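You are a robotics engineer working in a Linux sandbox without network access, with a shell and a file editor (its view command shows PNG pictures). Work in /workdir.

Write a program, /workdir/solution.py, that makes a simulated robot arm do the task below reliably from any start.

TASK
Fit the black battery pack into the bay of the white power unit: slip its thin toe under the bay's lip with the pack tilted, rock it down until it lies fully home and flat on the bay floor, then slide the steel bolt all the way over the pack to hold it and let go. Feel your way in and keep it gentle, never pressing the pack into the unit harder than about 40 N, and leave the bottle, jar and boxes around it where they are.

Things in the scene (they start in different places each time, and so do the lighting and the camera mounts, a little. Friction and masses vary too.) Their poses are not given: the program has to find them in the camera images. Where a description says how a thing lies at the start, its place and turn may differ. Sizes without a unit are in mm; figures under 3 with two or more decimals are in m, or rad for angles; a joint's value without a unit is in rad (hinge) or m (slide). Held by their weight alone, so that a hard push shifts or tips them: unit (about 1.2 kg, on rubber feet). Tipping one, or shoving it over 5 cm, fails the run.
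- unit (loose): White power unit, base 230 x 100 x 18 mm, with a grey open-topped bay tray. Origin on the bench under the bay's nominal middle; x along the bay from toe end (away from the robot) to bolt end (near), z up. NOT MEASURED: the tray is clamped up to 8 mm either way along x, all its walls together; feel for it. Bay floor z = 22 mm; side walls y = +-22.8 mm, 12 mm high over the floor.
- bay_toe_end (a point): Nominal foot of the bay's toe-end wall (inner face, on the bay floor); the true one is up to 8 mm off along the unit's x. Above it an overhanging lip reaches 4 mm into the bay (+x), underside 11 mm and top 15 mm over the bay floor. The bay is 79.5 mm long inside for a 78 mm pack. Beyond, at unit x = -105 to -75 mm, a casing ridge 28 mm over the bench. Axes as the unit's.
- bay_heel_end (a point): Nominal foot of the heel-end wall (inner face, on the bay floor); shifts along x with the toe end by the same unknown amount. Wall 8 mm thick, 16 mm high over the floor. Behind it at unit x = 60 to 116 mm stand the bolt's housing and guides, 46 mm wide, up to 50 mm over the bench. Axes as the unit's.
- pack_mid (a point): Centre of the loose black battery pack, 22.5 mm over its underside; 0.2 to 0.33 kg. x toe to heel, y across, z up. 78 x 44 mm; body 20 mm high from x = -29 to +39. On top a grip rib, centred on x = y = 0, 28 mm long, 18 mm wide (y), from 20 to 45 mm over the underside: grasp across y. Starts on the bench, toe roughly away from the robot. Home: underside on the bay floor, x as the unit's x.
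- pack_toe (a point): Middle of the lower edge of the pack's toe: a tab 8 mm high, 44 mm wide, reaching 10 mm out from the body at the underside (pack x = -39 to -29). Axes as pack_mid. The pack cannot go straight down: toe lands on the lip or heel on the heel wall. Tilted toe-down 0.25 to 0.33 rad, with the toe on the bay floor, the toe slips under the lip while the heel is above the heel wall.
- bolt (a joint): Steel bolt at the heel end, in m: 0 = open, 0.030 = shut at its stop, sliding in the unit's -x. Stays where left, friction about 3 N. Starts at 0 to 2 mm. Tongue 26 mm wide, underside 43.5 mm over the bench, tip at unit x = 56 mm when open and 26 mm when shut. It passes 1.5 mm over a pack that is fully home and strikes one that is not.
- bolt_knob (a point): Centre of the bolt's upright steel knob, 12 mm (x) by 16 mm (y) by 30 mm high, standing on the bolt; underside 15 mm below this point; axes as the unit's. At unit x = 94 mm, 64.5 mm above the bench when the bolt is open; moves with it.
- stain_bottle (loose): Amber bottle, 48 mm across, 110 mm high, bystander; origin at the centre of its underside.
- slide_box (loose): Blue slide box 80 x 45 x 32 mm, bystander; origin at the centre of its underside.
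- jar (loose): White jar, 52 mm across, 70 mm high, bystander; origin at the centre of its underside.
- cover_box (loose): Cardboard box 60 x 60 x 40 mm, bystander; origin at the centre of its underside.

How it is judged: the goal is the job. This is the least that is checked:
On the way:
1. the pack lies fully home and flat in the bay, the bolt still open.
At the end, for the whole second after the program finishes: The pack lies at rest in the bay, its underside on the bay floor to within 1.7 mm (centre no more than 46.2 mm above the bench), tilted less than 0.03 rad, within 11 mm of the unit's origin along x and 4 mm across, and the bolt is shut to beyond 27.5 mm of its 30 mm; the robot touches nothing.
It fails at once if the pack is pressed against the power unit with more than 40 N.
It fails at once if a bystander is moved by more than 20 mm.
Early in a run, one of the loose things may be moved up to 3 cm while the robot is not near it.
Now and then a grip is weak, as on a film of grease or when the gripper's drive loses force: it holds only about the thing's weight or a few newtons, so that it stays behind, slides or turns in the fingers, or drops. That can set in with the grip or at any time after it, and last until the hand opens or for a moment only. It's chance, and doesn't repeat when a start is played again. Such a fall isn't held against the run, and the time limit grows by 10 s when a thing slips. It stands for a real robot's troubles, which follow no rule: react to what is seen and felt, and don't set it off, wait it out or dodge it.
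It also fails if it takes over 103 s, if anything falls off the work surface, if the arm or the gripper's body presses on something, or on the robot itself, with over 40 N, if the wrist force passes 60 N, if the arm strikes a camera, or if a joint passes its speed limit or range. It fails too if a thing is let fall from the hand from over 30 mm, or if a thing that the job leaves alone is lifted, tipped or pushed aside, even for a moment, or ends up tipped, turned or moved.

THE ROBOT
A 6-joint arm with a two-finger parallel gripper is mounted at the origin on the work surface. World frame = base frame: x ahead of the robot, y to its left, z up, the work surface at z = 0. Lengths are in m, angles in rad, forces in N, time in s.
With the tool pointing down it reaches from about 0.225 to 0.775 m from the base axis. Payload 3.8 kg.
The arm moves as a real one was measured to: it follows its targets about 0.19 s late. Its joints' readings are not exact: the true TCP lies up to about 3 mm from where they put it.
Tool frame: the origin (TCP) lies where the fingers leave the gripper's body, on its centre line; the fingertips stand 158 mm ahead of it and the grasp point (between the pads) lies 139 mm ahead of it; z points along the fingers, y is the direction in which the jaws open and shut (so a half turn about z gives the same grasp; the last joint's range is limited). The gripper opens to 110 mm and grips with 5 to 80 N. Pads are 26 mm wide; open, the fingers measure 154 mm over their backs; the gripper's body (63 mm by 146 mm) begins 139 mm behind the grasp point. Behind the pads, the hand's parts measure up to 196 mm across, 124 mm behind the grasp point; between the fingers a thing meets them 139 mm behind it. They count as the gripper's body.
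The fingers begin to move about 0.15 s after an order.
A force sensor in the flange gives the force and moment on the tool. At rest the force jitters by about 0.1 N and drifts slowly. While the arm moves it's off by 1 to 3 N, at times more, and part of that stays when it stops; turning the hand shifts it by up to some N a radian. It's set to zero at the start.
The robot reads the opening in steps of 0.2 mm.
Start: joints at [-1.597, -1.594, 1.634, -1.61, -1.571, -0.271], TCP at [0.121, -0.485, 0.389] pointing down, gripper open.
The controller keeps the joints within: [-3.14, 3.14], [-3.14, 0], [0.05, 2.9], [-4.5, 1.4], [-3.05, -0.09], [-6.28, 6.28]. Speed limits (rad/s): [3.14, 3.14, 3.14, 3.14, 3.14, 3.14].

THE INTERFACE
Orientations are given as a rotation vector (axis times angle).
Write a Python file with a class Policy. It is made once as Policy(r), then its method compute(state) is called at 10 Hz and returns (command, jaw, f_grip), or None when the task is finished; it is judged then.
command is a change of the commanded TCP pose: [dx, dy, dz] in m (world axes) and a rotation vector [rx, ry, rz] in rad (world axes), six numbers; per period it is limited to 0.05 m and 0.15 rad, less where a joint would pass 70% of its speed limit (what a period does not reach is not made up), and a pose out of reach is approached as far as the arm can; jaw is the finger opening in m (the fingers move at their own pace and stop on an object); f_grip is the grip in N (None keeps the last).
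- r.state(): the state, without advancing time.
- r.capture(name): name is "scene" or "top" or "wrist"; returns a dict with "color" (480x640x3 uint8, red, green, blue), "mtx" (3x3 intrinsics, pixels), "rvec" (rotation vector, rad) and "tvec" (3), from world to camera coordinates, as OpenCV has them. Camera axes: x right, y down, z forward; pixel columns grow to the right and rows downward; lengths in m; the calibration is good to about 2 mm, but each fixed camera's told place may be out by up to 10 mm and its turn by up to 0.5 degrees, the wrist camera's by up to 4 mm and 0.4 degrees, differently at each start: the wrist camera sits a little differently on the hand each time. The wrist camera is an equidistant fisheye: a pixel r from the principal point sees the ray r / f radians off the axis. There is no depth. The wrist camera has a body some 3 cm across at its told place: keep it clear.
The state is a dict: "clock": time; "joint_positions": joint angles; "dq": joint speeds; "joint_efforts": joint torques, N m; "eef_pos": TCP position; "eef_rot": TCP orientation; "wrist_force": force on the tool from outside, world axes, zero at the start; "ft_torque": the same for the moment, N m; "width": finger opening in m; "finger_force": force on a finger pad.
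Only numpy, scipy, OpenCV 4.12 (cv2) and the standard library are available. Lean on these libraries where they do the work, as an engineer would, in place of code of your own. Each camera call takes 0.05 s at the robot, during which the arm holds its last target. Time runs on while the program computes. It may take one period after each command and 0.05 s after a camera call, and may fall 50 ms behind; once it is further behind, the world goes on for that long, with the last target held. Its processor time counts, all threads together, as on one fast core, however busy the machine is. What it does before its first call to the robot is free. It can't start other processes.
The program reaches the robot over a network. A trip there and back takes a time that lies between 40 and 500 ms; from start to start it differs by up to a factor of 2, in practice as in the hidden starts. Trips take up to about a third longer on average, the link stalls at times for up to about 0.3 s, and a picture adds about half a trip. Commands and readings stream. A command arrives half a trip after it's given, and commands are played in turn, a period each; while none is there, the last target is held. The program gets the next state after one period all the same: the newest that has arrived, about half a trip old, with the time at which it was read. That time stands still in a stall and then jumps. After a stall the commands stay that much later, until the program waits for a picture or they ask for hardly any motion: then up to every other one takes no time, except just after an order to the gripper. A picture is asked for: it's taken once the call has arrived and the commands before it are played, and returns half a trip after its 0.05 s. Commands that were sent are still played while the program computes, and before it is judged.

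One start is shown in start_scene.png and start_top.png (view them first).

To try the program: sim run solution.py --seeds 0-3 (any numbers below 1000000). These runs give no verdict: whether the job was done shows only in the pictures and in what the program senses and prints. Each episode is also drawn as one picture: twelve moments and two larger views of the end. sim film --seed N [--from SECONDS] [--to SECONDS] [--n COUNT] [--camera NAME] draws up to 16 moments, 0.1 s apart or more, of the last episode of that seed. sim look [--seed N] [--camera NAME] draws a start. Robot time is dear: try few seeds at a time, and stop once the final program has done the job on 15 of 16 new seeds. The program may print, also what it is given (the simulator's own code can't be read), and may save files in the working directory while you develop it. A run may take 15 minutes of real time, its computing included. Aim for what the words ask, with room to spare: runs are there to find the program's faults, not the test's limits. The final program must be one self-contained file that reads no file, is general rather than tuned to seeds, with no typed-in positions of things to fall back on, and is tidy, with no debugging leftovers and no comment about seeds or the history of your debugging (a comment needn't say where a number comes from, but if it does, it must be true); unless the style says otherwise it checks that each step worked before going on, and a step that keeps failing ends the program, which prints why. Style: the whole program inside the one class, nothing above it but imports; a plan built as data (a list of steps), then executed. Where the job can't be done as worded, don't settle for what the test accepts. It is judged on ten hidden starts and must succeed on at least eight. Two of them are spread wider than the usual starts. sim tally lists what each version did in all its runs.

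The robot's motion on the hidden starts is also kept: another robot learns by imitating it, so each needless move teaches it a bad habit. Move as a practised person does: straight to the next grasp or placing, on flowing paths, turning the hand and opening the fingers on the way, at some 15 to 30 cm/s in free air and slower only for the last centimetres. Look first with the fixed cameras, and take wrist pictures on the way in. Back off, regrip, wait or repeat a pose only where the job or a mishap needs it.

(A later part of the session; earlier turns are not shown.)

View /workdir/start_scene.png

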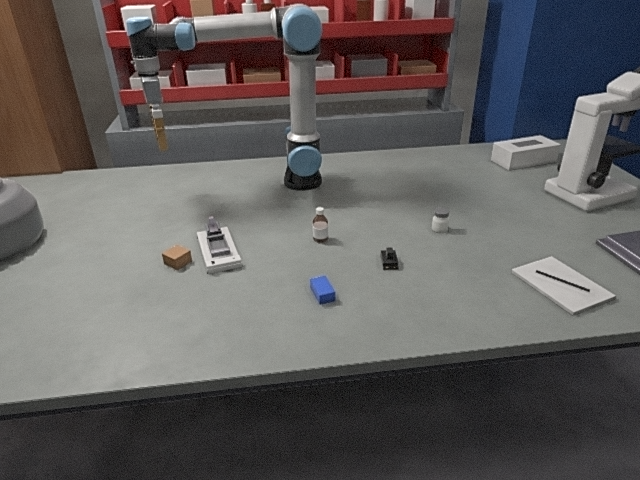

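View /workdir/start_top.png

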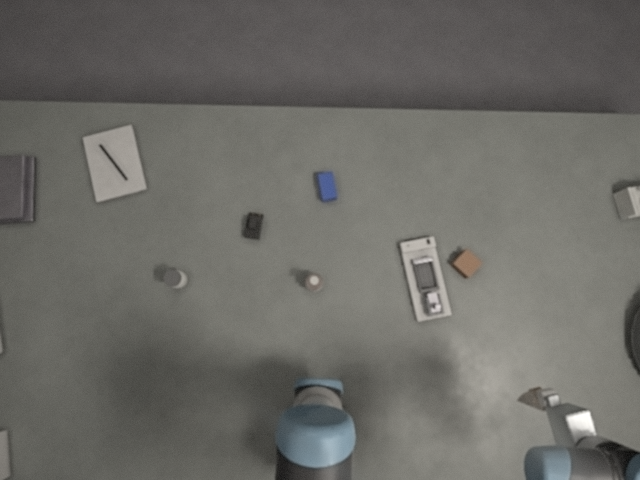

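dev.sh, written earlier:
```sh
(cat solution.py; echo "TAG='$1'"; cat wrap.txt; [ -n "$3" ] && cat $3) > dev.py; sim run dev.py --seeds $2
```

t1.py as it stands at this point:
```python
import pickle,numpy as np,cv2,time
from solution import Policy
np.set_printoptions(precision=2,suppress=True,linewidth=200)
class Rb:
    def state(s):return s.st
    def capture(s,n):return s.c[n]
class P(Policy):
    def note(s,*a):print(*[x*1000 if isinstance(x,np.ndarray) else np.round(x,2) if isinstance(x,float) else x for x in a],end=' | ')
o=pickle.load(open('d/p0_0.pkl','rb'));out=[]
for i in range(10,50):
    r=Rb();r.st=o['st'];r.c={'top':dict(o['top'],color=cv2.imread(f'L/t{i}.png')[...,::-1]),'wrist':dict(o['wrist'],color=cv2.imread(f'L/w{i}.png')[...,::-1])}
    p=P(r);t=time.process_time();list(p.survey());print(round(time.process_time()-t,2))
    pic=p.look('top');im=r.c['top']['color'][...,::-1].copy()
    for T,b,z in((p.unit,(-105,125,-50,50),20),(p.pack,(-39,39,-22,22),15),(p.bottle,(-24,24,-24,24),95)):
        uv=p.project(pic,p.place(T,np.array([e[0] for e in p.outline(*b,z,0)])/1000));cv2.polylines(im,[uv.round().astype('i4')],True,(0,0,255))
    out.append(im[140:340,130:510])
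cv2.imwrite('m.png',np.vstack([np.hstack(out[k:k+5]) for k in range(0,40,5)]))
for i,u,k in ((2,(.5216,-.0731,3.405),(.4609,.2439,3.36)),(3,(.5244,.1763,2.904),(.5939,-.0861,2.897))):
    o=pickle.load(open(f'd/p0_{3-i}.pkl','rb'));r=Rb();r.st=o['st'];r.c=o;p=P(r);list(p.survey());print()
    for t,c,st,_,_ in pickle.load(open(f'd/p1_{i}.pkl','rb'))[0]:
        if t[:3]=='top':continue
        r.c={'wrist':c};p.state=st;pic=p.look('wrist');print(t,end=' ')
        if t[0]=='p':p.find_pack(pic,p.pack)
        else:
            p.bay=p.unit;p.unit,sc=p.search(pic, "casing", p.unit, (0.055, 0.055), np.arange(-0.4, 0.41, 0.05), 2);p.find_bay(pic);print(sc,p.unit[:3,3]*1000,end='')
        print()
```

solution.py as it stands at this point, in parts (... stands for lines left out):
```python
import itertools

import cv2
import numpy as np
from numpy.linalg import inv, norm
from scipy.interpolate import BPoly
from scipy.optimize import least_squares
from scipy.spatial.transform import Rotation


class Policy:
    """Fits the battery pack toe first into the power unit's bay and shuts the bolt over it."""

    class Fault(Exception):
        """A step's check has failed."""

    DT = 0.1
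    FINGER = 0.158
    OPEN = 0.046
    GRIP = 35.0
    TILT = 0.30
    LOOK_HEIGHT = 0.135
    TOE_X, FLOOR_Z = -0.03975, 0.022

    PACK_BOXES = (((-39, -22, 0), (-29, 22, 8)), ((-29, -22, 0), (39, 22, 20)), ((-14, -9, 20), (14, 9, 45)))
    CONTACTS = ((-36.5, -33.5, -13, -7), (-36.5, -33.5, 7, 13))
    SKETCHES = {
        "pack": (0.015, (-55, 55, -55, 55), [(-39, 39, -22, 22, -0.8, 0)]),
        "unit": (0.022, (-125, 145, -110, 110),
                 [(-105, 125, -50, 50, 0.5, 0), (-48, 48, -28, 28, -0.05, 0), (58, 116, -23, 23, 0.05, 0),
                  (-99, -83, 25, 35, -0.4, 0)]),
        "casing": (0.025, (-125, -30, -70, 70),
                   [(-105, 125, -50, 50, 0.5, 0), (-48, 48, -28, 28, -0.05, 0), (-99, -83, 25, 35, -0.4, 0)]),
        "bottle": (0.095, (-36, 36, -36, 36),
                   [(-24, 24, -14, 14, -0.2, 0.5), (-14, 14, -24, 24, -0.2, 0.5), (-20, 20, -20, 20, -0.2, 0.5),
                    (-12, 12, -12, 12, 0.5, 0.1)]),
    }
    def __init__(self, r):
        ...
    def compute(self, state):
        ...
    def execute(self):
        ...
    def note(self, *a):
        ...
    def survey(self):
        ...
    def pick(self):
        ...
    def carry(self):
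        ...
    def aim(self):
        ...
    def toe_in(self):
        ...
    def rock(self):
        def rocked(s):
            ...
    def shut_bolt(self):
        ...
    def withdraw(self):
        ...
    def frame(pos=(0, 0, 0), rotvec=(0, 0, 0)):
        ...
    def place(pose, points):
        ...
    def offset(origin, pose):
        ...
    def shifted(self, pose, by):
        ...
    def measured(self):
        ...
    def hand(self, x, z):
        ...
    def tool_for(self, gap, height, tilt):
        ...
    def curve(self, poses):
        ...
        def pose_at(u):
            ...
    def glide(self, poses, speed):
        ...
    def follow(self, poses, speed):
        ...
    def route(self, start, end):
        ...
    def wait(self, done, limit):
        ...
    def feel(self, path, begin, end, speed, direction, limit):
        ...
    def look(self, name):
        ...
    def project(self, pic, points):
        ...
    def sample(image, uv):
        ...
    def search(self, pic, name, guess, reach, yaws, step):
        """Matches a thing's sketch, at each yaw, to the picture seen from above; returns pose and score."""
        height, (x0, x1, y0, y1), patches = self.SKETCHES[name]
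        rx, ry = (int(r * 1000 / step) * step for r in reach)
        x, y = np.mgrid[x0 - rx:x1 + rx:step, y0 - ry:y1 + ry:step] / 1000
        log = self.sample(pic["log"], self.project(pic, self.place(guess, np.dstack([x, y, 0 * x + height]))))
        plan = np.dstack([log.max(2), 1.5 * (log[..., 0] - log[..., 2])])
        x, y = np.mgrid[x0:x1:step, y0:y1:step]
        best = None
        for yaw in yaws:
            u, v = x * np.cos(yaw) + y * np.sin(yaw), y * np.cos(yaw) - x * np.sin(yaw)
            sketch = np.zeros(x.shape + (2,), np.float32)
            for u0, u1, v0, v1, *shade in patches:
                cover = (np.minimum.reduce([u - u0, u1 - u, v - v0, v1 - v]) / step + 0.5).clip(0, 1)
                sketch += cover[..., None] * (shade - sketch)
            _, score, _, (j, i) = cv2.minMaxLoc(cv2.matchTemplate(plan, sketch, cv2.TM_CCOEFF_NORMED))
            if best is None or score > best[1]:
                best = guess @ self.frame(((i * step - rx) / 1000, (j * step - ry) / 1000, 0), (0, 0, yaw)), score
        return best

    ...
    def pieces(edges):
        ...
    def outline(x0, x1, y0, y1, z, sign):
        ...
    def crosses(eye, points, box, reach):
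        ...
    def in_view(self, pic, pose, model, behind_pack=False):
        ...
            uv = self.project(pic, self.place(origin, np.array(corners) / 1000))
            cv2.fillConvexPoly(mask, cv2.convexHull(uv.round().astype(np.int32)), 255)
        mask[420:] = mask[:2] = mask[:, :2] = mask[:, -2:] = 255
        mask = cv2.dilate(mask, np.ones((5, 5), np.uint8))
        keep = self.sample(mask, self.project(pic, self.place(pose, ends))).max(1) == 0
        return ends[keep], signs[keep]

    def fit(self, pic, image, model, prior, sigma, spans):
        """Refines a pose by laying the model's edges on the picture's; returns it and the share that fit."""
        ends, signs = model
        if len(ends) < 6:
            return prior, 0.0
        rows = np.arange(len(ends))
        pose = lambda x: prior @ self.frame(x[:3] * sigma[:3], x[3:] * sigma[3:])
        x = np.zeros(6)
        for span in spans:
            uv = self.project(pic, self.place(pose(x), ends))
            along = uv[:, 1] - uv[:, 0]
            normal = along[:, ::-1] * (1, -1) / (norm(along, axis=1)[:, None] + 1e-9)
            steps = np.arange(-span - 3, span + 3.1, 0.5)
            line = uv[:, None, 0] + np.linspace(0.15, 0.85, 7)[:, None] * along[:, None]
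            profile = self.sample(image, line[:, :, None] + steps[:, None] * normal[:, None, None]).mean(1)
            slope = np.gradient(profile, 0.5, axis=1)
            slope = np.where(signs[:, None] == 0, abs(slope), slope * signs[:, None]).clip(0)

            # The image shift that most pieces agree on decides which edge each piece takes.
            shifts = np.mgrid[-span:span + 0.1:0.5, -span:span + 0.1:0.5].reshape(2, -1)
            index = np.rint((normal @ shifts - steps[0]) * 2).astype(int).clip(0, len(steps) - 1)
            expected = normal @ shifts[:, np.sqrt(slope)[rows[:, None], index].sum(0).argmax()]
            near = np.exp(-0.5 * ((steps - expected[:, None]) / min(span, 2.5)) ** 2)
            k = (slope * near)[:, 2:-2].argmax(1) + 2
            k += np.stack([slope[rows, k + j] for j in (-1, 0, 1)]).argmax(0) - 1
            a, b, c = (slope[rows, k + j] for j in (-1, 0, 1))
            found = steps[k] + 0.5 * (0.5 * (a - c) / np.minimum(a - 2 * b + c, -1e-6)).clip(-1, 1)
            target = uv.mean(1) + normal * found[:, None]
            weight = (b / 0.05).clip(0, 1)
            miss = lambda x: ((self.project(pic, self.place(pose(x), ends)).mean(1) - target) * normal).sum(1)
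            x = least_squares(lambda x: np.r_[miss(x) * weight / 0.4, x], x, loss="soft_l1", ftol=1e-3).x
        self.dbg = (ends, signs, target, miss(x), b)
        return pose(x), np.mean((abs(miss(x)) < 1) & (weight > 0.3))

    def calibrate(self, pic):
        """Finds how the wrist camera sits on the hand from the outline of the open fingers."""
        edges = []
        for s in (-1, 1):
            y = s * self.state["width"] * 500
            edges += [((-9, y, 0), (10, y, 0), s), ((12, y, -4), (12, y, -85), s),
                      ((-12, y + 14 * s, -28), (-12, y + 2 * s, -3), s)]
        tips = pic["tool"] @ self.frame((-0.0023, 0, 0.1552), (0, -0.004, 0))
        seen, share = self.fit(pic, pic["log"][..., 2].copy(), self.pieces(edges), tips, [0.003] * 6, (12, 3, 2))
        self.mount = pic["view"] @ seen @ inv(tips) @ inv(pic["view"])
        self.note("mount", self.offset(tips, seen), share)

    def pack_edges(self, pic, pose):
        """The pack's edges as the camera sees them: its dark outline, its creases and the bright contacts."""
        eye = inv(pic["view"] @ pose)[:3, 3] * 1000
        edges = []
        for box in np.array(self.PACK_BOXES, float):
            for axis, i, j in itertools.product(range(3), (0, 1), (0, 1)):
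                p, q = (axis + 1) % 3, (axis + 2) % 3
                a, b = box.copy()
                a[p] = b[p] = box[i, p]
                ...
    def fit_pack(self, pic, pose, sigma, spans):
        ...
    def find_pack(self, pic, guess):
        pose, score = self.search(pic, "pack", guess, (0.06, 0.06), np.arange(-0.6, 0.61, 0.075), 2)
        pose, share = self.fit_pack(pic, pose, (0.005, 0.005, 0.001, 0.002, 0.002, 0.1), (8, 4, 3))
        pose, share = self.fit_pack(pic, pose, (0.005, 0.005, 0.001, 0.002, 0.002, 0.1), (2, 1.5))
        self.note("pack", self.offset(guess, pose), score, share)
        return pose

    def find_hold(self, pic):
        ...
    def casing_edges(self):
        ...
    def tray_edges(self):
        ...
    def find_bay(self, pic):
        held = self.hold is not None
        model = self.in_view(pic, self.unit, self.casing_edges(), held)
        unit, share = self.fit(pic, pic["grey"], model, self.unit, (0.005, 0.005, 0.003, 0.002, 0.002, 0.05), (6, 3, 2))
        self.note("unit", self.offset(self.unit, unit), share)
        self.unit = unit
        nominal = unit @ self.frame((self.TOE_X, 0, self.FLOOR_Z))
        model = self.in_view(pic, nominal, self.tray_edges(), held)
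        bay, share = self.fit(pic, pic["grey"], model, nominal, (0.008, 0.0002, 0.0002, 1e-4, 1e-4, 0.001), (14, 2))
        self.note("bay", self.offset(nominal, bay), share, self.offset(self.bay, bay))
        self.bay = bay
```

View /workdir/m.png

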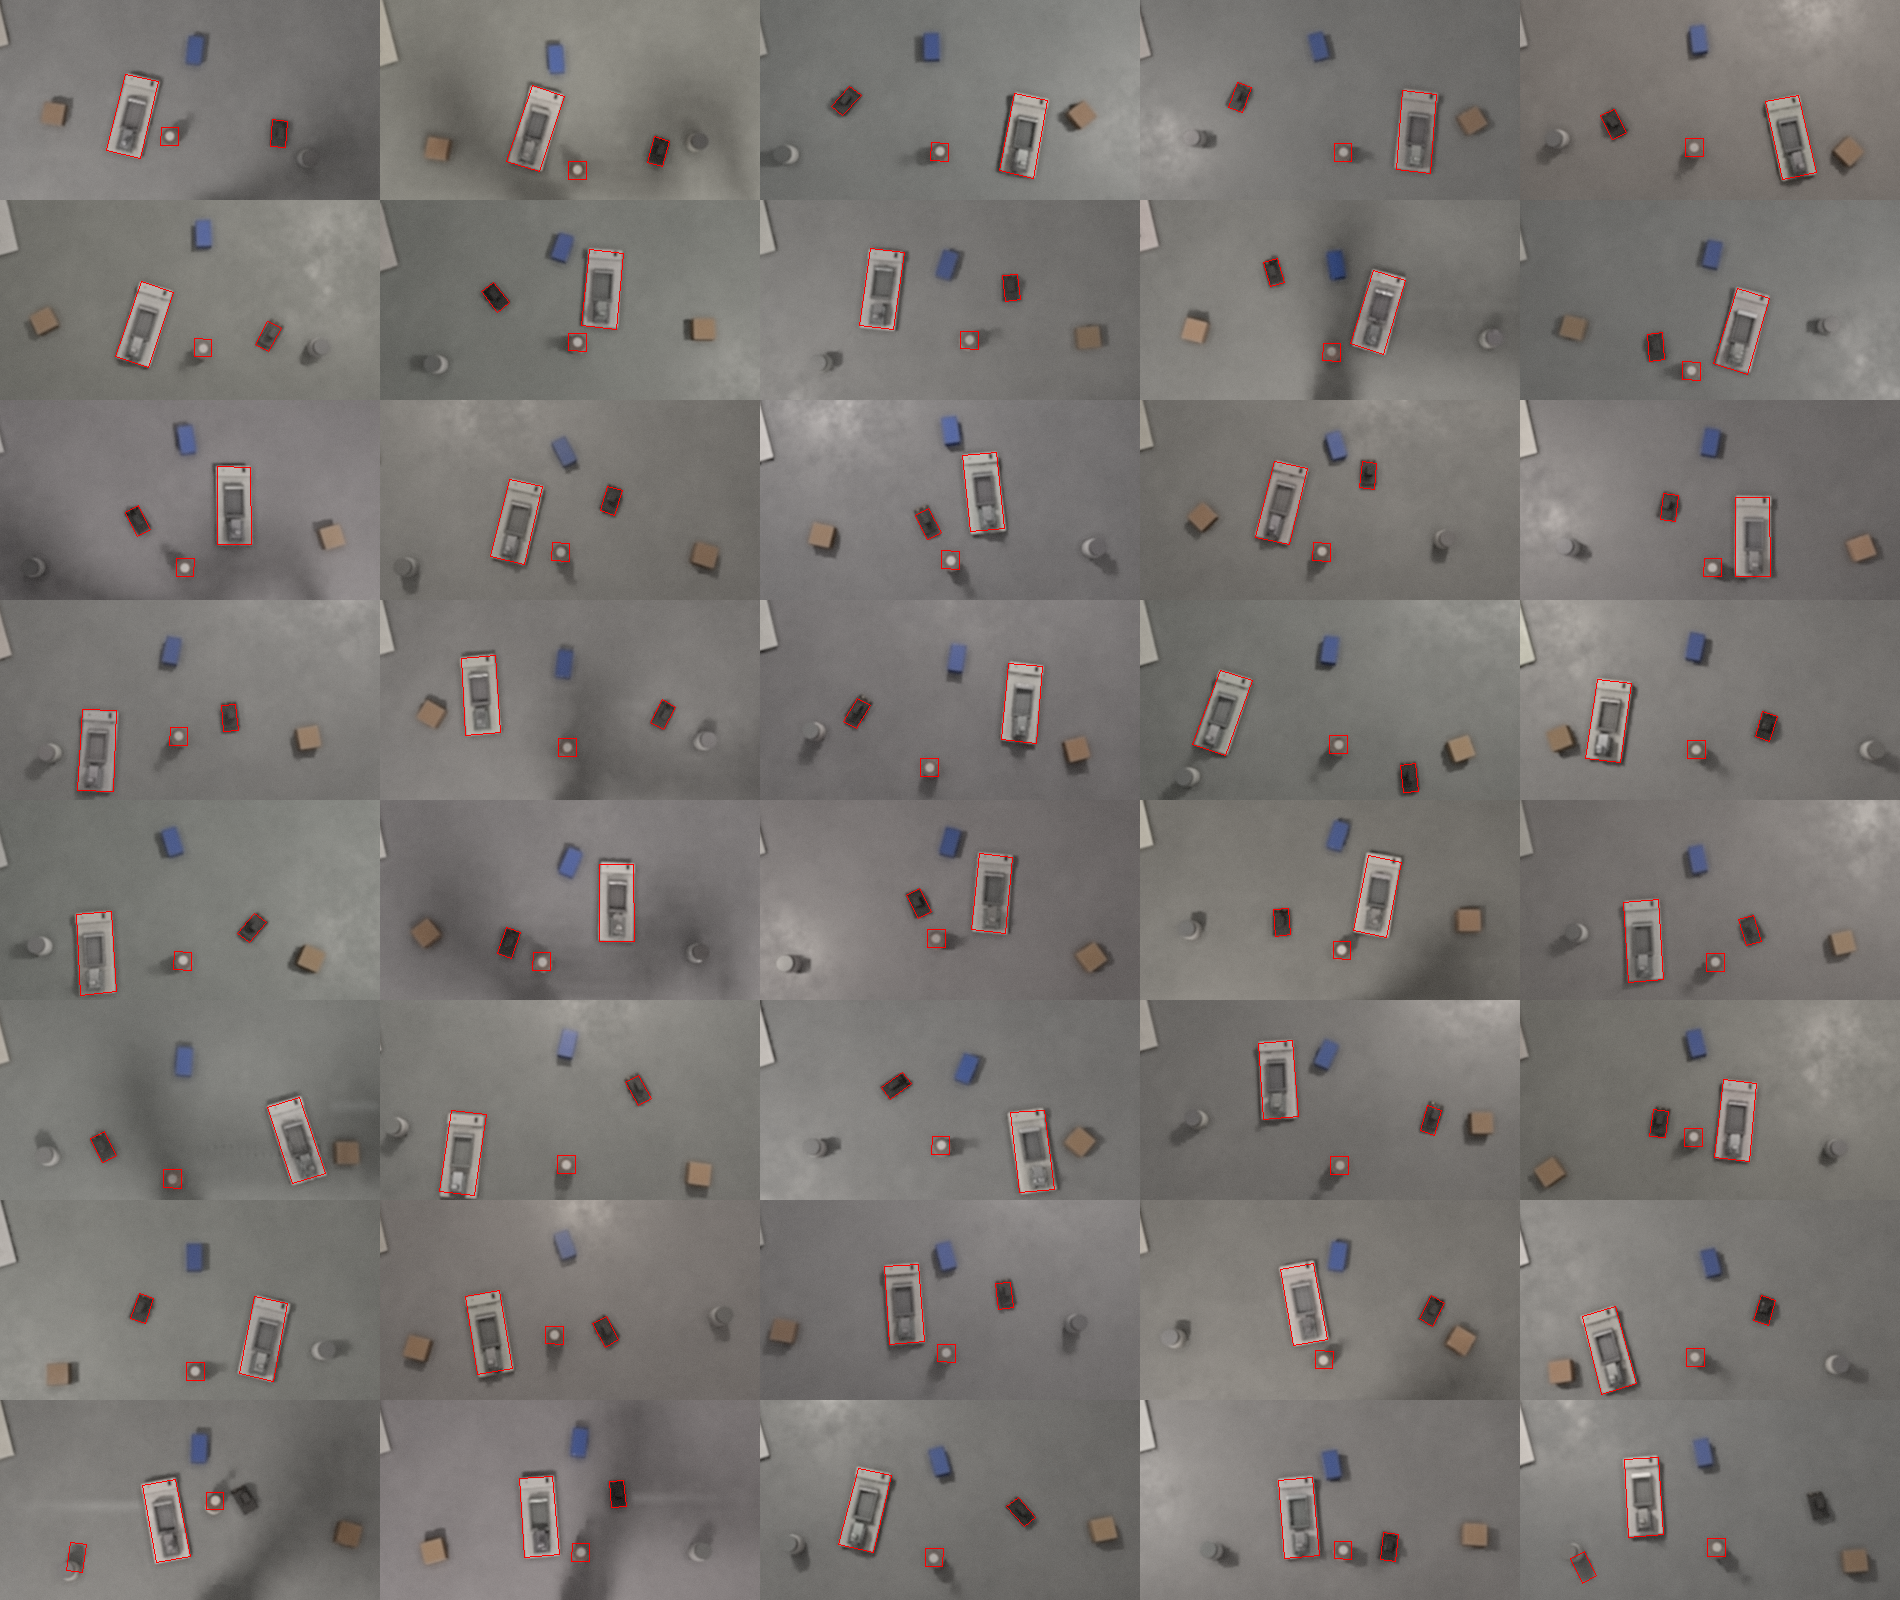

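```bash
cd /workdir; python3 - <<'E'
s=open('solution.py').read()
a=s.index("    def fit(self, pic, image");b=s.index("    def calibrate")
s=s[:a]+'''    def fit(self, pic, image, model, prior, sigma, spans):
        """Refines a pose by laying the model's edges on the picture's; returns it and the share that fit.

        sigma is the prior's spread (shift, turn); each round looks `span` pixels to either side of an edge.
        """
        ends, signs = model
        if len(ends) < 6:
            return prior, 0.0
        rows = np.arange(len(ends))
        pose = lambda x: prior @ self.frame(x[:3] * sigma[:3], x[3:] * sigma[3:])
        pixels = lambda x: self.project(pic, self.place(pose(x), ends))
        x = np.zeros(6)
        for span in spans:
            uv = pixels(x)
            along = uv[:, 1] - uv[:, 0]
            normal = along[:, ::-1] * (1, -1) / (norm(along, axis=1)[:, None] + 1e-9)
            jacobian = np.array([((pixels(x + 0.01 * d) - uv).mean(1) * normal).sum(1) / 0.01 for d in np.eye(6)]).T
            steps = np.arange(-1.5 * span - 3, 1.5 * span + 3.1, 0.5)
            line = uv[:, None, 0] + np.linspace(0.15, 0.85, 7)[:, None] * along[:, None]
            profile = self.sample(image, line[:, :, None] + steps[:, None] * normal[:, None, None]).mean(1)
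            slope = np.gradient(profile, 0.5, axis=1)
            slope = np.where(signs[:, None] == 0, abs(slope), slope * signs[:, None]).clip(0)

            # The slide and turn that most pieces agree on decides which edge each piece takes.
            planar = jacobian[:, (0, 1, 5)]
            pull = abs(planar).max(0) + 1e-9
            counts = np.minimum((span, span, span / 2), 3 * pull) // 0.7
            moves = np.meshgrid(*(np.arange(-n, n + 1) * 0.7 / p for n, p in zip(counts, pull)))
            shifts = planar @ np.reshape(moves, (3, -1))
            index = np.rint((shifts - steps[0]) * 2).astype(int).clip(0, len(steps) - 1)
            expected = shifts[:, np.sqrt(slope)[rows[:, None], index].sum(0).argmax()]
            near = np.exp(-0.5 * ((steps - expected[:, None]) / min(span, 2)) ** 2)
            k = (slope * near)[:, 2:-2].argmax(1) + 2
            k += np.stack([slope[rows, k + j] for j in (-1, 0, 1)]).argmax(0) - 1
            k = k.clip(1, len(steps) - 2)
            a, b, c = (slope[rows, k + j] for j in (-1, 0, 1))
            found = steps[k] + 0.5 * (0.5 * (a - c) / np.minimum(a - 2 * b + c, -1e-6)).clip(-1, 1)

            # Least squares with the prior, reweighted so that stray edges count little.
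            clarity = (b / 0.05).clip(0, 1)
            miss = expected - found
            for _ in range(6):
                weight = clarity / np.hypot(0.4, 0.7 * miss)
                move = np.linalg.lstsq(np.r_[jacobian * weight[:, None], np.eye(6)], np.r_[found * weight, -x])[0]
                miss = jacobian @ move - found
            x = x + move
        self.dbg = (ends, signs, uv.mean(1) + normal * found[:, None], miss, b, pose(x))
        return pose(x), np.mean((abs(miss) < 1) & (clarity > 0.3))

'''+s[b:]
s=s.replace('''            _, score, _, (j, i) = cv2.minMaxLoc(cv2.matchTemplate(plan, sketch, cv2.TM_CCOEFF_NORMED))
''','''            contrast = cv2.matchTemplate(plan, sketch, cv2.TM_CCOEFF) / ((sketch - sketch.mean((0, 1))) ** 2).sum()
            match = cv2.matchTemplate(plan, sketch, cv2.TM_CCOEFF_NORMED)
            _, score, _, (j, i) = cv2.minMaxLoc(match * np.sqrt(contrast.clip(0, 1)))
''').replace("from scipy.optimize import least_squares\n","").replace("OPEN = 0.046","OPEN = 0.040")
open('solution.py','w').write(s)
s=open('t1.py').read()
s=s.replace("        if t[0]=='p':p.find_pack(pic,p.pack)","""        if t[0]=='p':
            T=p.find_pack(pic,p.pack);O.append(ov(p,pic,c))
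            X,Y=np.mgrid[-45:45:.2,-30:30:.2]/1000;im=p.sample(c['color'],p.project(pic,p.place(T,np.dstack([X,Y,X*0+.008]))))[...,::-1].copy()
            g=p.sample(pic['log'][...,0].copy(),p.project(pic,p.place(T,np.dstack([X,Y,X*0+.008]))))
            for sl in(slice(70,130),slice(170,230)):
                w=g[35:75,sl];m=w>(w.max()+np.median(w))/2;ii,jj=np.nonzero(m);print('gold',np.array([ii.mean()*.2-38,ii.std()*.2*3.46,(jj.mean()+sl.start)*.2-30,jj.std()*.2*3.46]),end='')""").replace("        print()","        if t[0]=='u':O.append(ov(p,pic,c))\n        print()").replace("o=pickle.load(open('d/p0_0.pkl','rb'));","from ov import ov\nO=[]\no=pickle.load(open('d/p0_0.pkl','rb'));")
s+="cv2.imwrite('m2.png',np.vstack([np.hstack([O[k] for k in r]) for r in((0,3,4,5),(7,10,11,12))]))\n"
open('t1.py','w').write(s)
E
cat > ov.py <<'E'
import numpy as np,cv2
def ov(p,pic,c,dbgs=None,size=480,half=None):
    dbgs=dbgs or [p.dbg]
    U=[p.project(pic,p.place(d[5],d[0])) for d in dbgs];a=np.concatenate(U).reshape(-1,2);m=(a.min(0)+a.max(0))/2;h=half or np.ptp(a,axis=0).max()/2+12;k=size/2/h
    im=cv2.warpAffine(c['color'][...,::-1],np.array([[k,0,size/2-k*m[0]],[0,k,size/2-k*m[1]]]),(size,size),flags=cv2.INTER_CUBIC)
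    im=(255*(im/255)**.75).astype('u1')
    for uv,d in zip(U,dbgs):
        for e,t,ms,b in zip(uv,d[2],d[3],d[4]):
            e=(e-m)*k+size/2;e=np.array([.7*e[0]+.3*e[1],.3*e[0]+.7*e[1]]);cv2.polylines(im,[(e*16).astype('i4')],0,(0,255,0) if abs(ms)<1 and b>.015 else (0,0,255),1,cv2.LINE_AA,4)
    return im
E
python3 t1.py | cut -c1-260 | tail -24
```

View /workdir/m2.png

View /workdir/m.png

```text
mount [-0.03  1.66 -0.81  0.46 -4.44  2.24] 1.0 | scores 0.34 0.69 0.34 | 0.56
mount [-3.19  0.63  0.    2.3   1.14  1.69] 1.0 | scores 0.46 0.75 0.38 | 0.44
mount [ 0.8   2.91 -2.13 -1.73  0.93  0.13] 1.0 | scores 0.27 0.81 0.27 | 0.53
mount [1.86 0.68 1.93 2.15 1.5  1.46] 1.0 | scores 0.48 0.64 0.44 | 0.54
mount [-3.05  1.2   1.03 -3.14 -2.19 -2.41] 1.0 | scores 0.44 0.91 0.4 | 0.55
mount [-1.46  0.36  2.32  3.12 -1.69  1.11] 0.95 | scores 0.31 0.84 0.3 | 0.56
mount [-4.08  2.97  1.94 -2.57 -3.7   1.06] 1.0 | scores 0.34 0.78 0.37 | 0.56
mount [-1.84 -0.99 -0.97 -0.65  1.17 -0.03] 0.95 | scores 0.48 0.7 0.32 | 0.57
mount [ 1.53  3.46  0.45 -0.88  1.68 -3.39] 1.0 | scores 0.53 0.78 0.37 | 
pack_moving pack [-16.69  10.79   1.69  -0.99   0.55 -76.41] 0.69 0.59 | gold [-36.39   3.41 -10.17  11.9 ]gold [-36.38   3.44  10.03  11.95]
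pack_hi pack [ -7.58  10.     1.82  -0.52   2.15 -73.03] 0.65 0.82 | gold [-35.9    3.2  -10.2    5.64]gold [-36.03   3.19   9.92   5.8 ]
pack_lo_moving pack [ -7.4    9.9    1.34   0.76   1.47 -71.7 ] 0.6 0.75 | gold [-36.04   3.05 -10.25   5.71]gold [-35.97   2.96  10.16   5.76]
pack_lo pack [ -7.52   9.97   1.7   -0.59   2.31 -74.5 ] 0.6 0.86 | gold [-35.84   3.2  -10.29   5.96]gold [-35.93   2.98   9.94   5.6 ]
unit_hi unit [ 0.82  1.91  1.23 -0.22 -0.35 19.82] 0.94 | bay [-7.82  0.03 -0.1  -0.    0.    0.37] 0.66 [-54.63  15.33  23.11  -0.23  -0.34 -29.81] | 0.5709927678108215 [540.87 -83.15   1.23]
unit_lo unit [ -2.05  -3.69   0.04  -0.18  -0.06 -51.55] 0.95 | bay [-6.47  0.12  0.   -0.    0.    0.26] 0.9 [-48.08   0.41  22.04  -0.18  -0.06  -1.29] | 0.544814944267273 [542.72 -82.86   1.26]
unit_lo2 unit [ -0.35  -4.18   0.06  -0.41  -0.31 -48.49] 0.94 | bay [-7.87  0.07  0.   -0.    0.   -0.01] 0.67 [-45.76  -0.18  22.05  -0.4   -0.32   1.5 ] | 0.5793253779411316 [540.87 -83.17   1.33]
mount [ 2.68 -0.33  0.94 -0.45 -4.17  3.  ] 1.0 | scores 0.4 0.79 0.44 | 
pack_moving pack [ 5.83 -0.51  0.57  1.48 -0.35 36.87] 0.71 0.81 | gold [-35.9    3.38 -10.49   6.46]gold [-35.92   3.3    9.68   6.13]
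pack_hi pack [ 5.81  0.01  0.73  1.42  0.38 44.97] 0.72 0.76 | gold [-35.87   3.36 -10.55   6.31]gold [-35.67   3.36   9.61   6.45]
pack_lo_moving pack [ 5.56 -0.44  1.09  3.04 -1.09 43.81] 0.63 0.79 | gold [-35.76   3.17 -10.04   5.81]gold [-35.62   3.23   9.83   6.36]
pack_lo pack [ 5.45 -0.48  1.45  1.95 -1.39 42.92] 0.64 0.78 | gold [-35.7    3.24 -10.41   6.5 ]gold [-35.65   3.18   9.82   6.5 ]
unit_hi unit [-0.3   0.39  1.18 -0.01 -0.79  7.22] 0.97 | bay [ 2.16  0.   -0.09  0.    0.   -0.18] 0.81 [-29.85 -23.98  23.06  -0.03  -0.79 -42.96] | 0.6837872862815857 [531.52 198.62   1.18]
unit_lo unit [-0.56 -0.31 -0.47 -0.23 -0.96  1.51] 0.94 | bay [ 2.63 -0.15 -0.03  0.    0.   -0.01] 0.82 [-37.7   -0.51  21.46  -0.23  -0.96   1.5 ] | 0.7067342400550842 [532.13 198.78   0.71]
unit_lo2 unit [ 0.44  0.17  0.27 -0.04 -0.61 -0.68] 0.94 | bay [ 2.11 -0.14 -0.02  0.    0.   -0.05] 0.87 [-37.21   0.06  22.23  -0.04  -0.61  -0.72] | 0.6786949038505554 [531.66 198.72   0.98]
```

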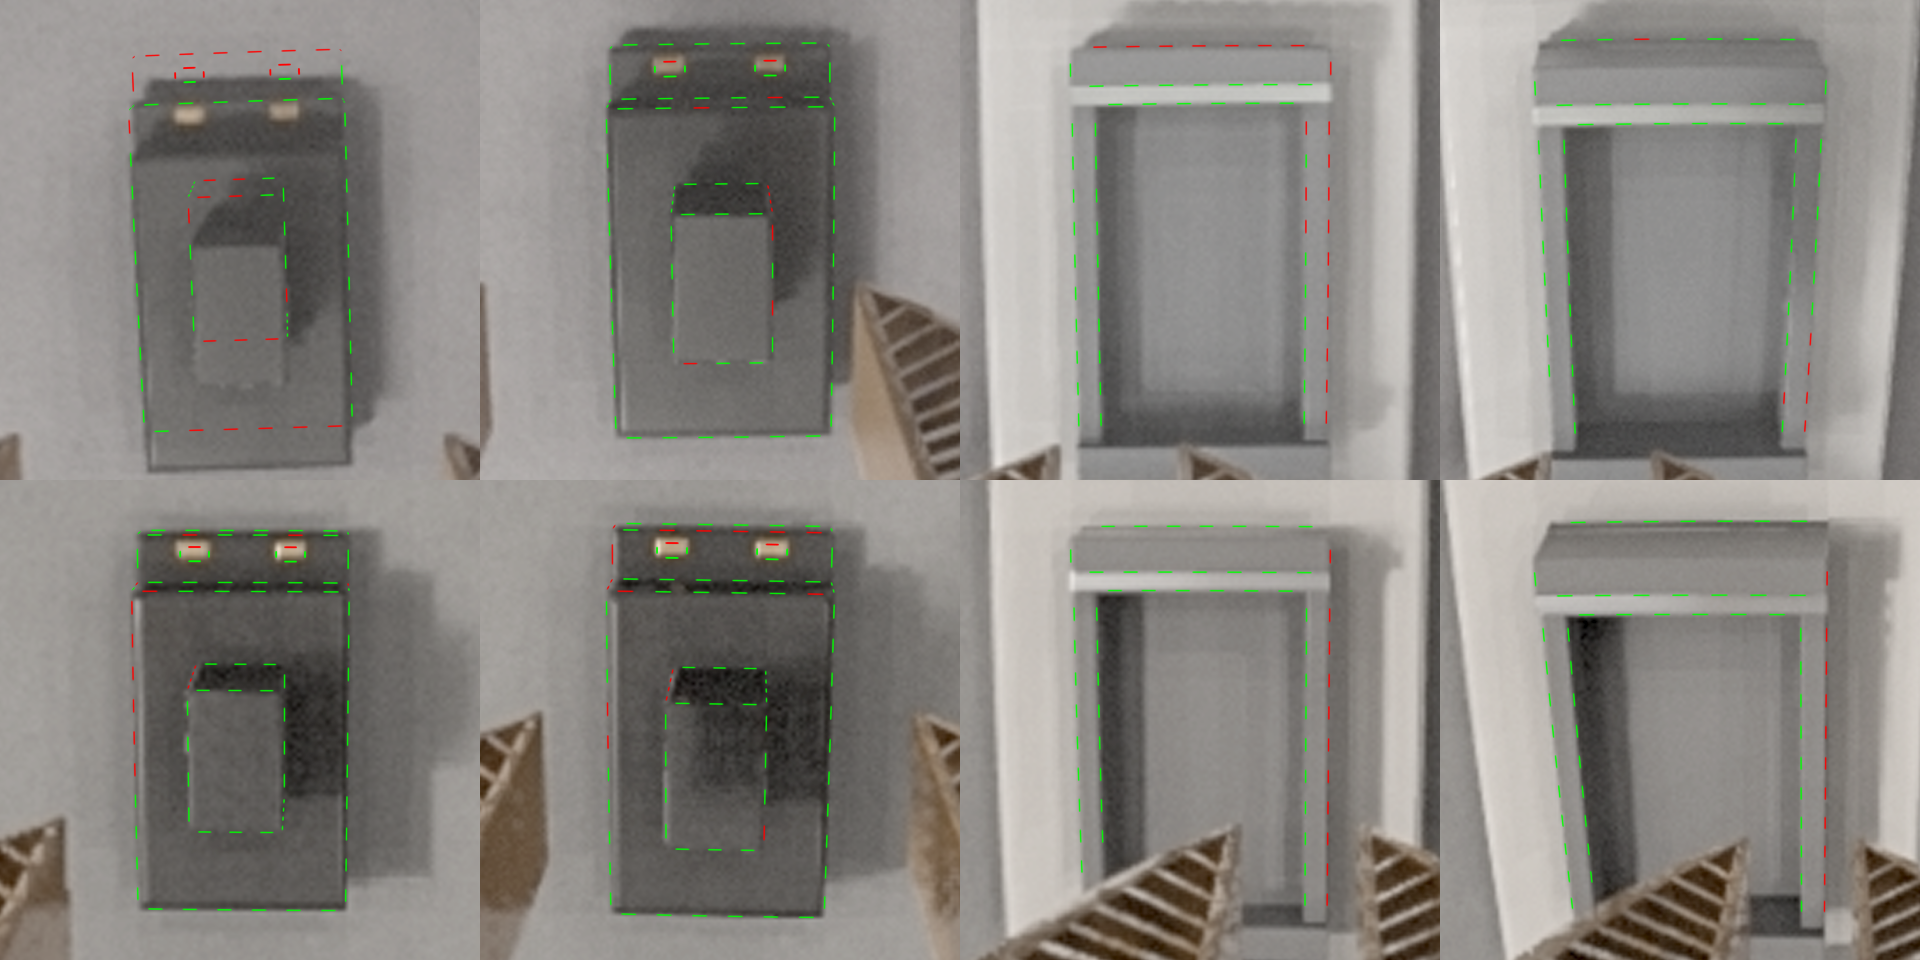

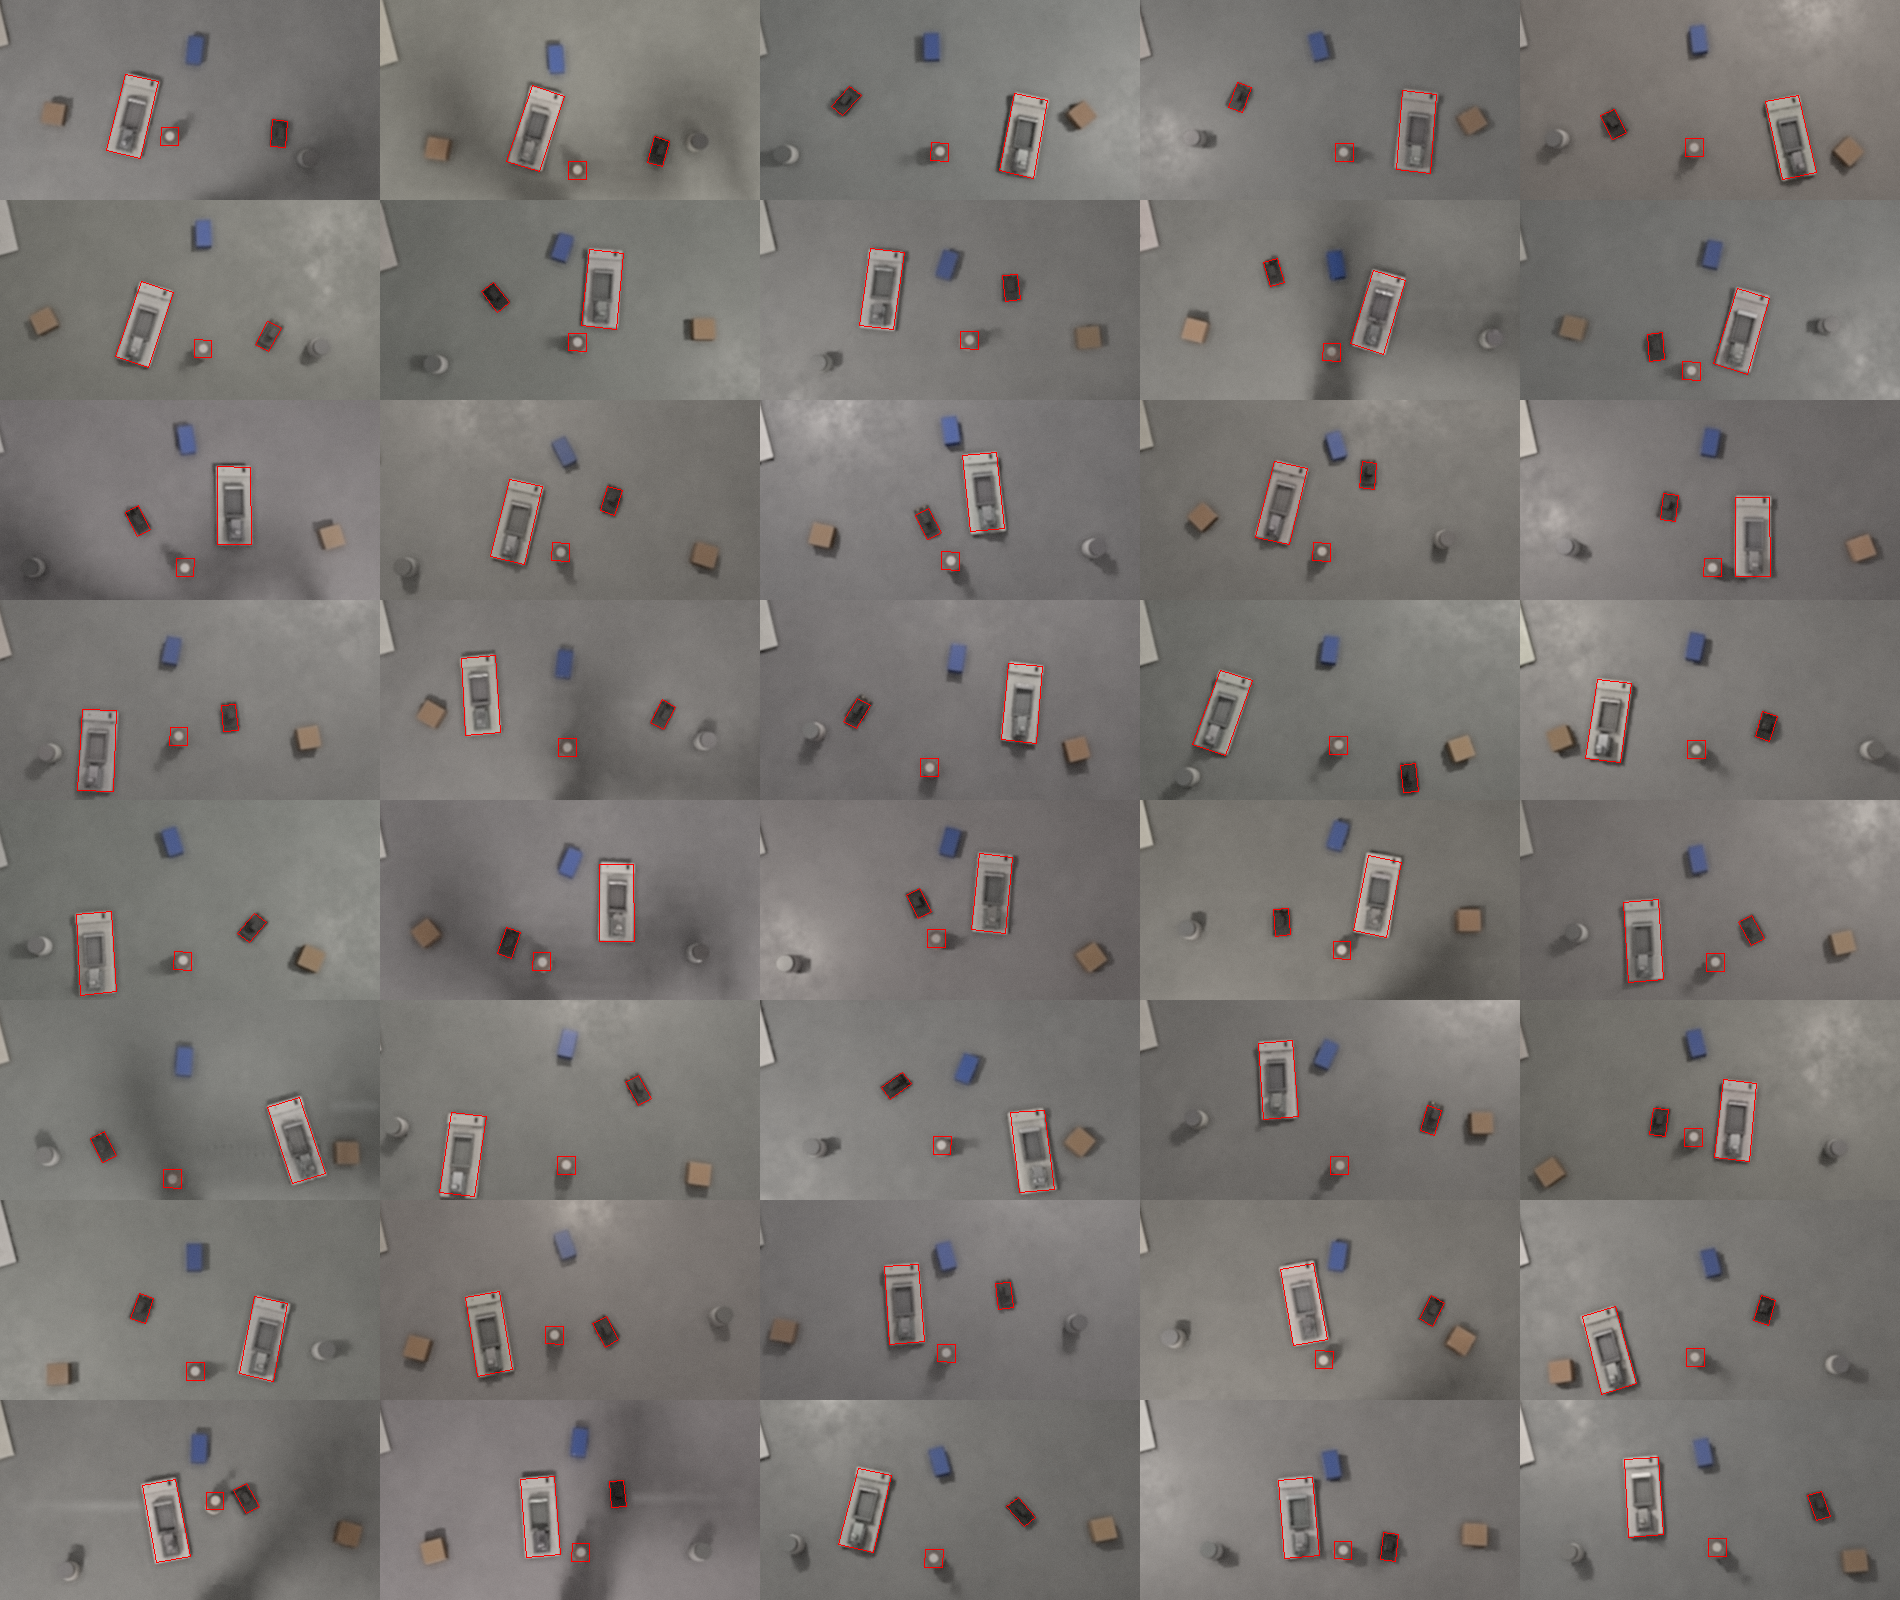

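```bash
cd /workdir; python3 - <<'E'
s=open('solution.py').read()
s=s.replace("((-36.5, -33.5, -13, -7), (-36.5, -33.5, 7, 13))","((-37.5, -34.5, -13, -7), (-37.5, -34.5, 7, 13))")
s=s.replace('''        "unit": (0.022''','''        "contacts": (0.008, (-42, -28, -21, 21), [(*c, 0.8, 0.6) for c in CONTACTS]),
        "unit": (0.022''')
s=s.replace('''        pose, share = self.fit_pack(pic, pose, (0.005, 0.005, 0.001, 0.002, 0.002, 0.1), (8, 4, 3))
''','''        pose, score = self.search(pic, "contacts", pose, (0.02, 0.015), np.arange(-0.15, 0.16, 0.05), 1)
        pose, share = self.fit_pack(pic, pose, (0.001, 0.002, 0.001, 0.002, 0.002, 0.1), (6, 3))
''')
s=s.replace('''        self.note("unit", self.offset(self.unit, unit), share)
''','''        self.note("unit", self.offset(self.unit, unit), share)
        self.dbgu = self.dbg
''')
open('solution.py','w').write(s)
s=open('t1.py').read().replace("range(10,50)","range(10,11)").replace("cv2.imwrite('m.png'","#").replace("print(sc,p.unit[:3,3]*1000,end='')","print(sc,p.unit[:3,3]*1000,'\\n',p.dbgu[3],end='')")
open('t2.py','w').write(s)
E
python3 t2.py; bash dev.sh a 1-2
```

```text
mount [ 2.04  3.37  2.77 -2.97  2.02 -1.59] 1.0 | scores 0.47 0.72 0.42 | 0.45
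mount [ 1.53  3.46  0.45 -0.88  1.68 -3.39] 1.0 | scores 0.53 0.78 0.37 | 
pack_moving pack [ -7.16   9.96   0.99  -1.48   1.65 -73.07] 0.63 0.78 | gold [-36.23   3.4  -10.27   5.81]gold [-36.35   3.39   9.9    6.01]
pack_hi pack [ -7.17   9.97   0.79  -0.32   1.79 -72.79] 0.64 0.88 | gold [-36.18   3.29 -10.24   5.83]gold [-36.33   3.36   9.98   5.96]
pack_lo_moving pack [ -7.31   9.9    1.11   0.71   2.24 -71.65] 0.58 0.86 | gold [-36.12   3.04 -10.24   5.78]gold [-36.07   3.    10.18   5.78]
pack_lo pack [ -7.42   9.97   1.48  -0.76   2.2  -75.05] 0.61 0.91 | gold [-35.94   3.25 -10.33   5.99]gold [-36.01   3.04   9.95   5.66]
unit_hi unit [ 0.82  1.91  1.23 -0.22 -0.35 19.82] 0.94 | bay [-7.82  0.03 -0.1  -0.    0.    0.37] 0.66 [-54.63  15.33  23.11  -0.23  -0.34 -29.81] | 0.5709927678108215 [540.87 -83.15   1.23] 
 [-0.81 -0.82 -2.25 -0.16 -0.03  1.3  -0.81 -0.82 -2.25 -0.16 -0.03  1.3  -0.32  0.26  0.04 -0.06 -0.04 -0.08 -0.04 -0.04  0.02  0.25 -0.32 -0.22 -0.97 -0.04 -0.04 -0.02  0.02 -0.01  0.07 -0.02  0.03
  0.27  0.07 -0.05  0.04  0.19 -0.03  0.01  0.17 -0.12 -0.06 -0.02  0.03  0.07  0.06  0.02 -0.07 -0.11 -0.13  0.39  0.17 -0.03  0.05  0.1   0.22 -0.18 -0.18 -0.03 -0.04 -0.08 -0.18  0.09  0.1   0.19]
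unit_lo unit [ -2.05  -3.69   0.04  -0.18  -0.06 -51.55] 0.95 | bay [-6.47  0.12  0.   -0.    0.    0.26] 0.9 [-48.08   0.41  22.04  -0.18  -0.06  -1.29] | 0.544814944267273 [542.72 -82.86   1.26] 
 [-0.47 -0.19  0.14 -0.05  0.06 -0.29 -0.47 -0.19  0.14 -0.05  0.06 -0.29 -0.32  0.34  0.43 -1.08 -1.58 -1.58  0.19  0.23  0.23  0.51  0.27  0.35 -0.55  0.16  0.1  -0.05 -0.01  0.    0.03 -0.02 -0.09
 -0.11 -0.04 -0.06 -0.1  -0.08  0.02 -0.04  0.19  0.06  0.08  0.11  0.03  0.18 -0.06  0.02  0.07 -0.06  0.02  0.1   0.01 -0.19  0.01 -0.    0.06  0.12 -0.09 -0.09  0.01  0.03 -0.25  0.66  0.81  0.5 ]
unit_lo2 unit [ -0.35  -4.18   0.06  -0.41  -0.31 -48.49] 0.94 | bay [-7.87  0.07  0.   -0.    0.   -0.01] 0.67 [-45.76  -0.18  22.05  -0.4   -0.32   1.5 ] | 0.5793253779411316 [540.87 -83.17   1.33] 
 [-0.52 -0.53 -2.57 -0.07  0.04  1.65 -0.52 -0.53 -2.57 -0.07  0.04  1.65  0.02 -0.24 -0.19  0.08  0.14  0.1   0.09  0.06  0.09 -0.34 -0.2  -0.09 -0.8   0.07  0.26 -0.12 -0.08 -0.06  0.21 -0.06 -0.03
  0.24 -0.06 -0.01  0.21 -0.07  0.21  0.12 -0.28 -0.07  0.08  0.25  0.09  0.04  0.04 -0.08 -0.35 -0.29  0.12  0.01 -0.04  0.3   0.   -0.12  0.33 -0.01 -0.28  0.05 -0.03  0.81  0.13  0.39]
mount [ 2.68 -0.33  0.94 -0.45 -4.17  3.  ] 1.0 | scores 0.4 0.79 0.44 | 
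pack_moving pack [ 6.09 -0.45 -0.23  1.48 -0.99 37.67] 0.52 0.83 | gold [-36.06   3.45 -10.62   6.45]gold [-36.04   3.24   9.64   6.24]
pack_hi pack [ 6.25  0.17 -0.65  1.09 -0.66 45.95] 0.53 0.71 | gold [-36.12   3.45 -10.75   6.35]gold [-35.88   3.37   9.54   6.48]
pack_lo_moving pack [ 5.83 -0.42  0.5   3.03 -1.59 43.86] 0.54 0.85 | gold [-35.93   3.14 -10.09   5.84]gold [-35.8    3.27   9.85   6.38]
pack_lo pack [ 6.18 -0.18 -0.71  1.54 -3.13 43.77] 0.58 0.7 | gold [-36.05   3.24 -10.75   6.61]gold [-35.98   3.27   9.63   6.54]
unit_hi unit [-0.3   0.39  1.18 -0.01 -0.79  7.22] 0.97 | bay [ 2.16  0.   -0.09  0.    0.   -0.18] 0.81 [-29.85 -23.98  23.06  -0.03  -0.79 -42.96] | 0.6837872862815857 [531.52 198.62   1.18] 
 [-0.45 -0.59 -2.35 -0.57 -0.61  0.9  -0.45 -0.59 -2.35 -0.57 -0.61  0.9  -0.03 -0.03 -0.11 -0.15 -0.12 -0.15 -0.08 -0.07 -0.01  0.04  0.26 -0.32 -0.09  0.11  0.29 -0.27 -0.25 -0.04  0.01  0.13  0.24
 -0.04  0.05  0.28 -0.02  0.02  0.3   0.02  0.07  0.32 -0.24 -0.3  -0.24 -0.25 -0.07  0.02  0.02 -0.12 -0.16 -0.27  0.02 -0.05  0.01 -0.06 -0.19 -0.25  0.46  0.37  0.46]
unit_lo unit [-0.56 -0.31 -0.47 -0.23 -0.96  1.51] 0.94 | bay [ 2.63 -0.15 -0.03  0.    0.   -0.01] 0.82 [-37.7   -0.51  21.46  -0.23  -0.96   1.5 ] | 0.7067342400550842 [532.13 198.78   0.71] 
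 [-0.85 -0.72 -1.78 -0.89 -0.49  1.08 -0.85 -0.72 -1.78 -0.89 -0.49  1.08 -0.38 -0.06 -0.06  0.03  0.02 -0.02 -0.01 -0.13 -0.07  0.08 -0.05 -0.34 -0.03 -0.   -0.06  0.03 -0.04 -0.02  0.05  0.01 -0.06
  0.05  0.11  0.07  0.07  0.03  0.07  0.08  0.08  0.06  0.06  0.13 -0.13 -0.11 -0.11 -0.   -0.26 -0.01 -0.19  0.02 -0.09 -0.25  0.02 -0.01  0.   -0.06  0.06  0.01 -0.22  0.18  0.32  0.11]
unit_lo2 unit [ 0.44  0.17  0.27 -0.04 -0.61 -0.68] 0.94 | bay [ 2.11 -0.14 -0.02  0.    0.   -0.05] 0.87 [-37.21   0.06  22.23  -0.04  -0.61  -0.72] | 0.6786949038505554 [531.66 198.72   0.98] 
 [-0.46 -0.44 -2.47 -0.78 -0.77  1.08 -0.46 -0.44 -2.47 -0.78 -0.77  1.08 -0.06 -0.19 -0.35 -0.35 -0.18  0.28  0.09 -0.04  0.01  0.21 -0.04 -0.03 -0.33 -0.01  0.11 -0.29 -0.12 -0.03  0.27 -0.01  0.06
 -0.14  0.02  0.07  0.03  0.21  0.09  0.13  0.2   0.04 -0.16 -0.02 -0.04 -0.11 -0.09 -0.02 -0.05 -0.07 -0.24  0.11  0.03 -0.02 -0.09 -0.28  0.04  0.02 -0.1   0.09  0.12  0.27]
seed 1: ran (12.95 s, 0.44 s of it while the program computed)
  peaks (forces smoothed over 0.04 s; joint_speed as a share of its limit): {'wrist_N': 17.03, 'joint_speed': 0.3}
  printed:
    /workdir/d/a_19812536.pkl
    0.0 survey the bench
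    0.0 mount [ 1.52  3.44  0.47 -0.9   1.55 -3.2 ] 1.0000
    0.0 scores 0.5314 0.7797 0.3756
    0.0 pick up the pack
    4.3 pack [ -3.64   8.65   1.65  -1.39   0.46 -71.06] 0.5365 0.9048
    6.2 carry it to the unit
    8.3 aim at the bay
    8.3 hold [ 1.11 -0.42 -0.11  0.02 -0.57  1.48] 0.2200
    8.3 unit [ -3.92  -1.86   1.52  -0.37  -0.25 -32.04] 0.8814
    8.3 bay [-5.43  0.18  0.06  0.    0.    0.19] 1.0000 [-15.34  15.77   1.57  -0.37  -0.25 -31.85]
    9.3 hold [ 1.62 -0.52 -0.01  0.28 -0.66  0.92] 0.2500
    9.3 unit [ 2.22  0.2  -0.14 -0.25 -0.35  2.07] 0.9355
    9.3 bay [-7.53  0.1   0.06 -0.    0.    0.04] 1.0000 [ 0.12  0.03 -0.17 -0.25 -0.35  1.91]
    9.3 slip the toe under the lip
    11.5 entry 0.0132
    slip the toe under the lip early contact
seed 2: ran (27.42 s, 0.45 s of it while the program computed)
  peaks (forces smoothed over 0.04 s; joint_speed as a share of its limit): {'wrist_N': 9.18, 'joint_speed': 0.22}
  printed:
    /workdir/d/a_19812578.pkl
    0.0 survey the bench
    0.0 mount [ 2.68 -0.39  0.69  0.11 -4.34  3.28] 0.9737
    0.0 scores 0.4040 0.7864 0.4325
    0.0 pick up the pack
    3.6 pack [ 6.15 -0.4  -1.11  1.48 -2.08 39.09] 0.4982 0.7471
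    5.6 carry it to the unit
    7.5 aim at the bay
    7.5 hold [-0.18 -0.39 -0.61  0.55 -5.44 -0.  ] 0.6607
    7.5 unit [-0.76  1.67  0.38 -0.2  -0.62  7.62] 0.9649
    7.5 bay [ 2.74 -0.04  0.01 -0.    0.    0.25] 0.9773 [ 10.08 -24.76   0.37  -0.22  -0.61 -42.13]
    8.6 hold [ 0.07  0.12  0.36 -0.04 -1.66  0.08] 0.4821
    8.6 unit [-0.16  0.24 -0.11 -0.44 -1.09  1.85] 0.9692
    8.6 bay [ 2.61  0.   -0.02  0.   -0.   -0.36] 0.8065 [-0.32  0.22 -0.18 -0.43 -1.09  1.24]
    8.6 slip the toe under the lip
    10.8 entry None
    13.3 floor 0.0223
    15.3 wall 0.0064
    15.3 rock the pack home
    18.6 rock None
    19.3 seat 0.0006
    19.4 hold [-0.01  0.2   0.76 -0.09 -3.79  0.14] 0.5200
    19.4 unit [ 0.14  0.04  0.24  0.01 -0.52 -0.97] 0.8929
    19.4 bay [ 1.99  0.01 -0.03  0.    0.   -0.05] 0.8824 [-0.73  0.09  1.51  0.01 -0.52 -0.66]
    19.4 pack in bay [ 1.19  0.03 -0.58 -0.27 -2.63  0.87]
    19.4 shut the bolt
    23.6 bolt None
    25.0 stop 0.0295
    25.0 withdraw
seed 1 drawn, picture: /workdir/pics/film_6_1.png
seed 2 drawn, picture: /workdir/pics/film_6_2.png
2 run
```

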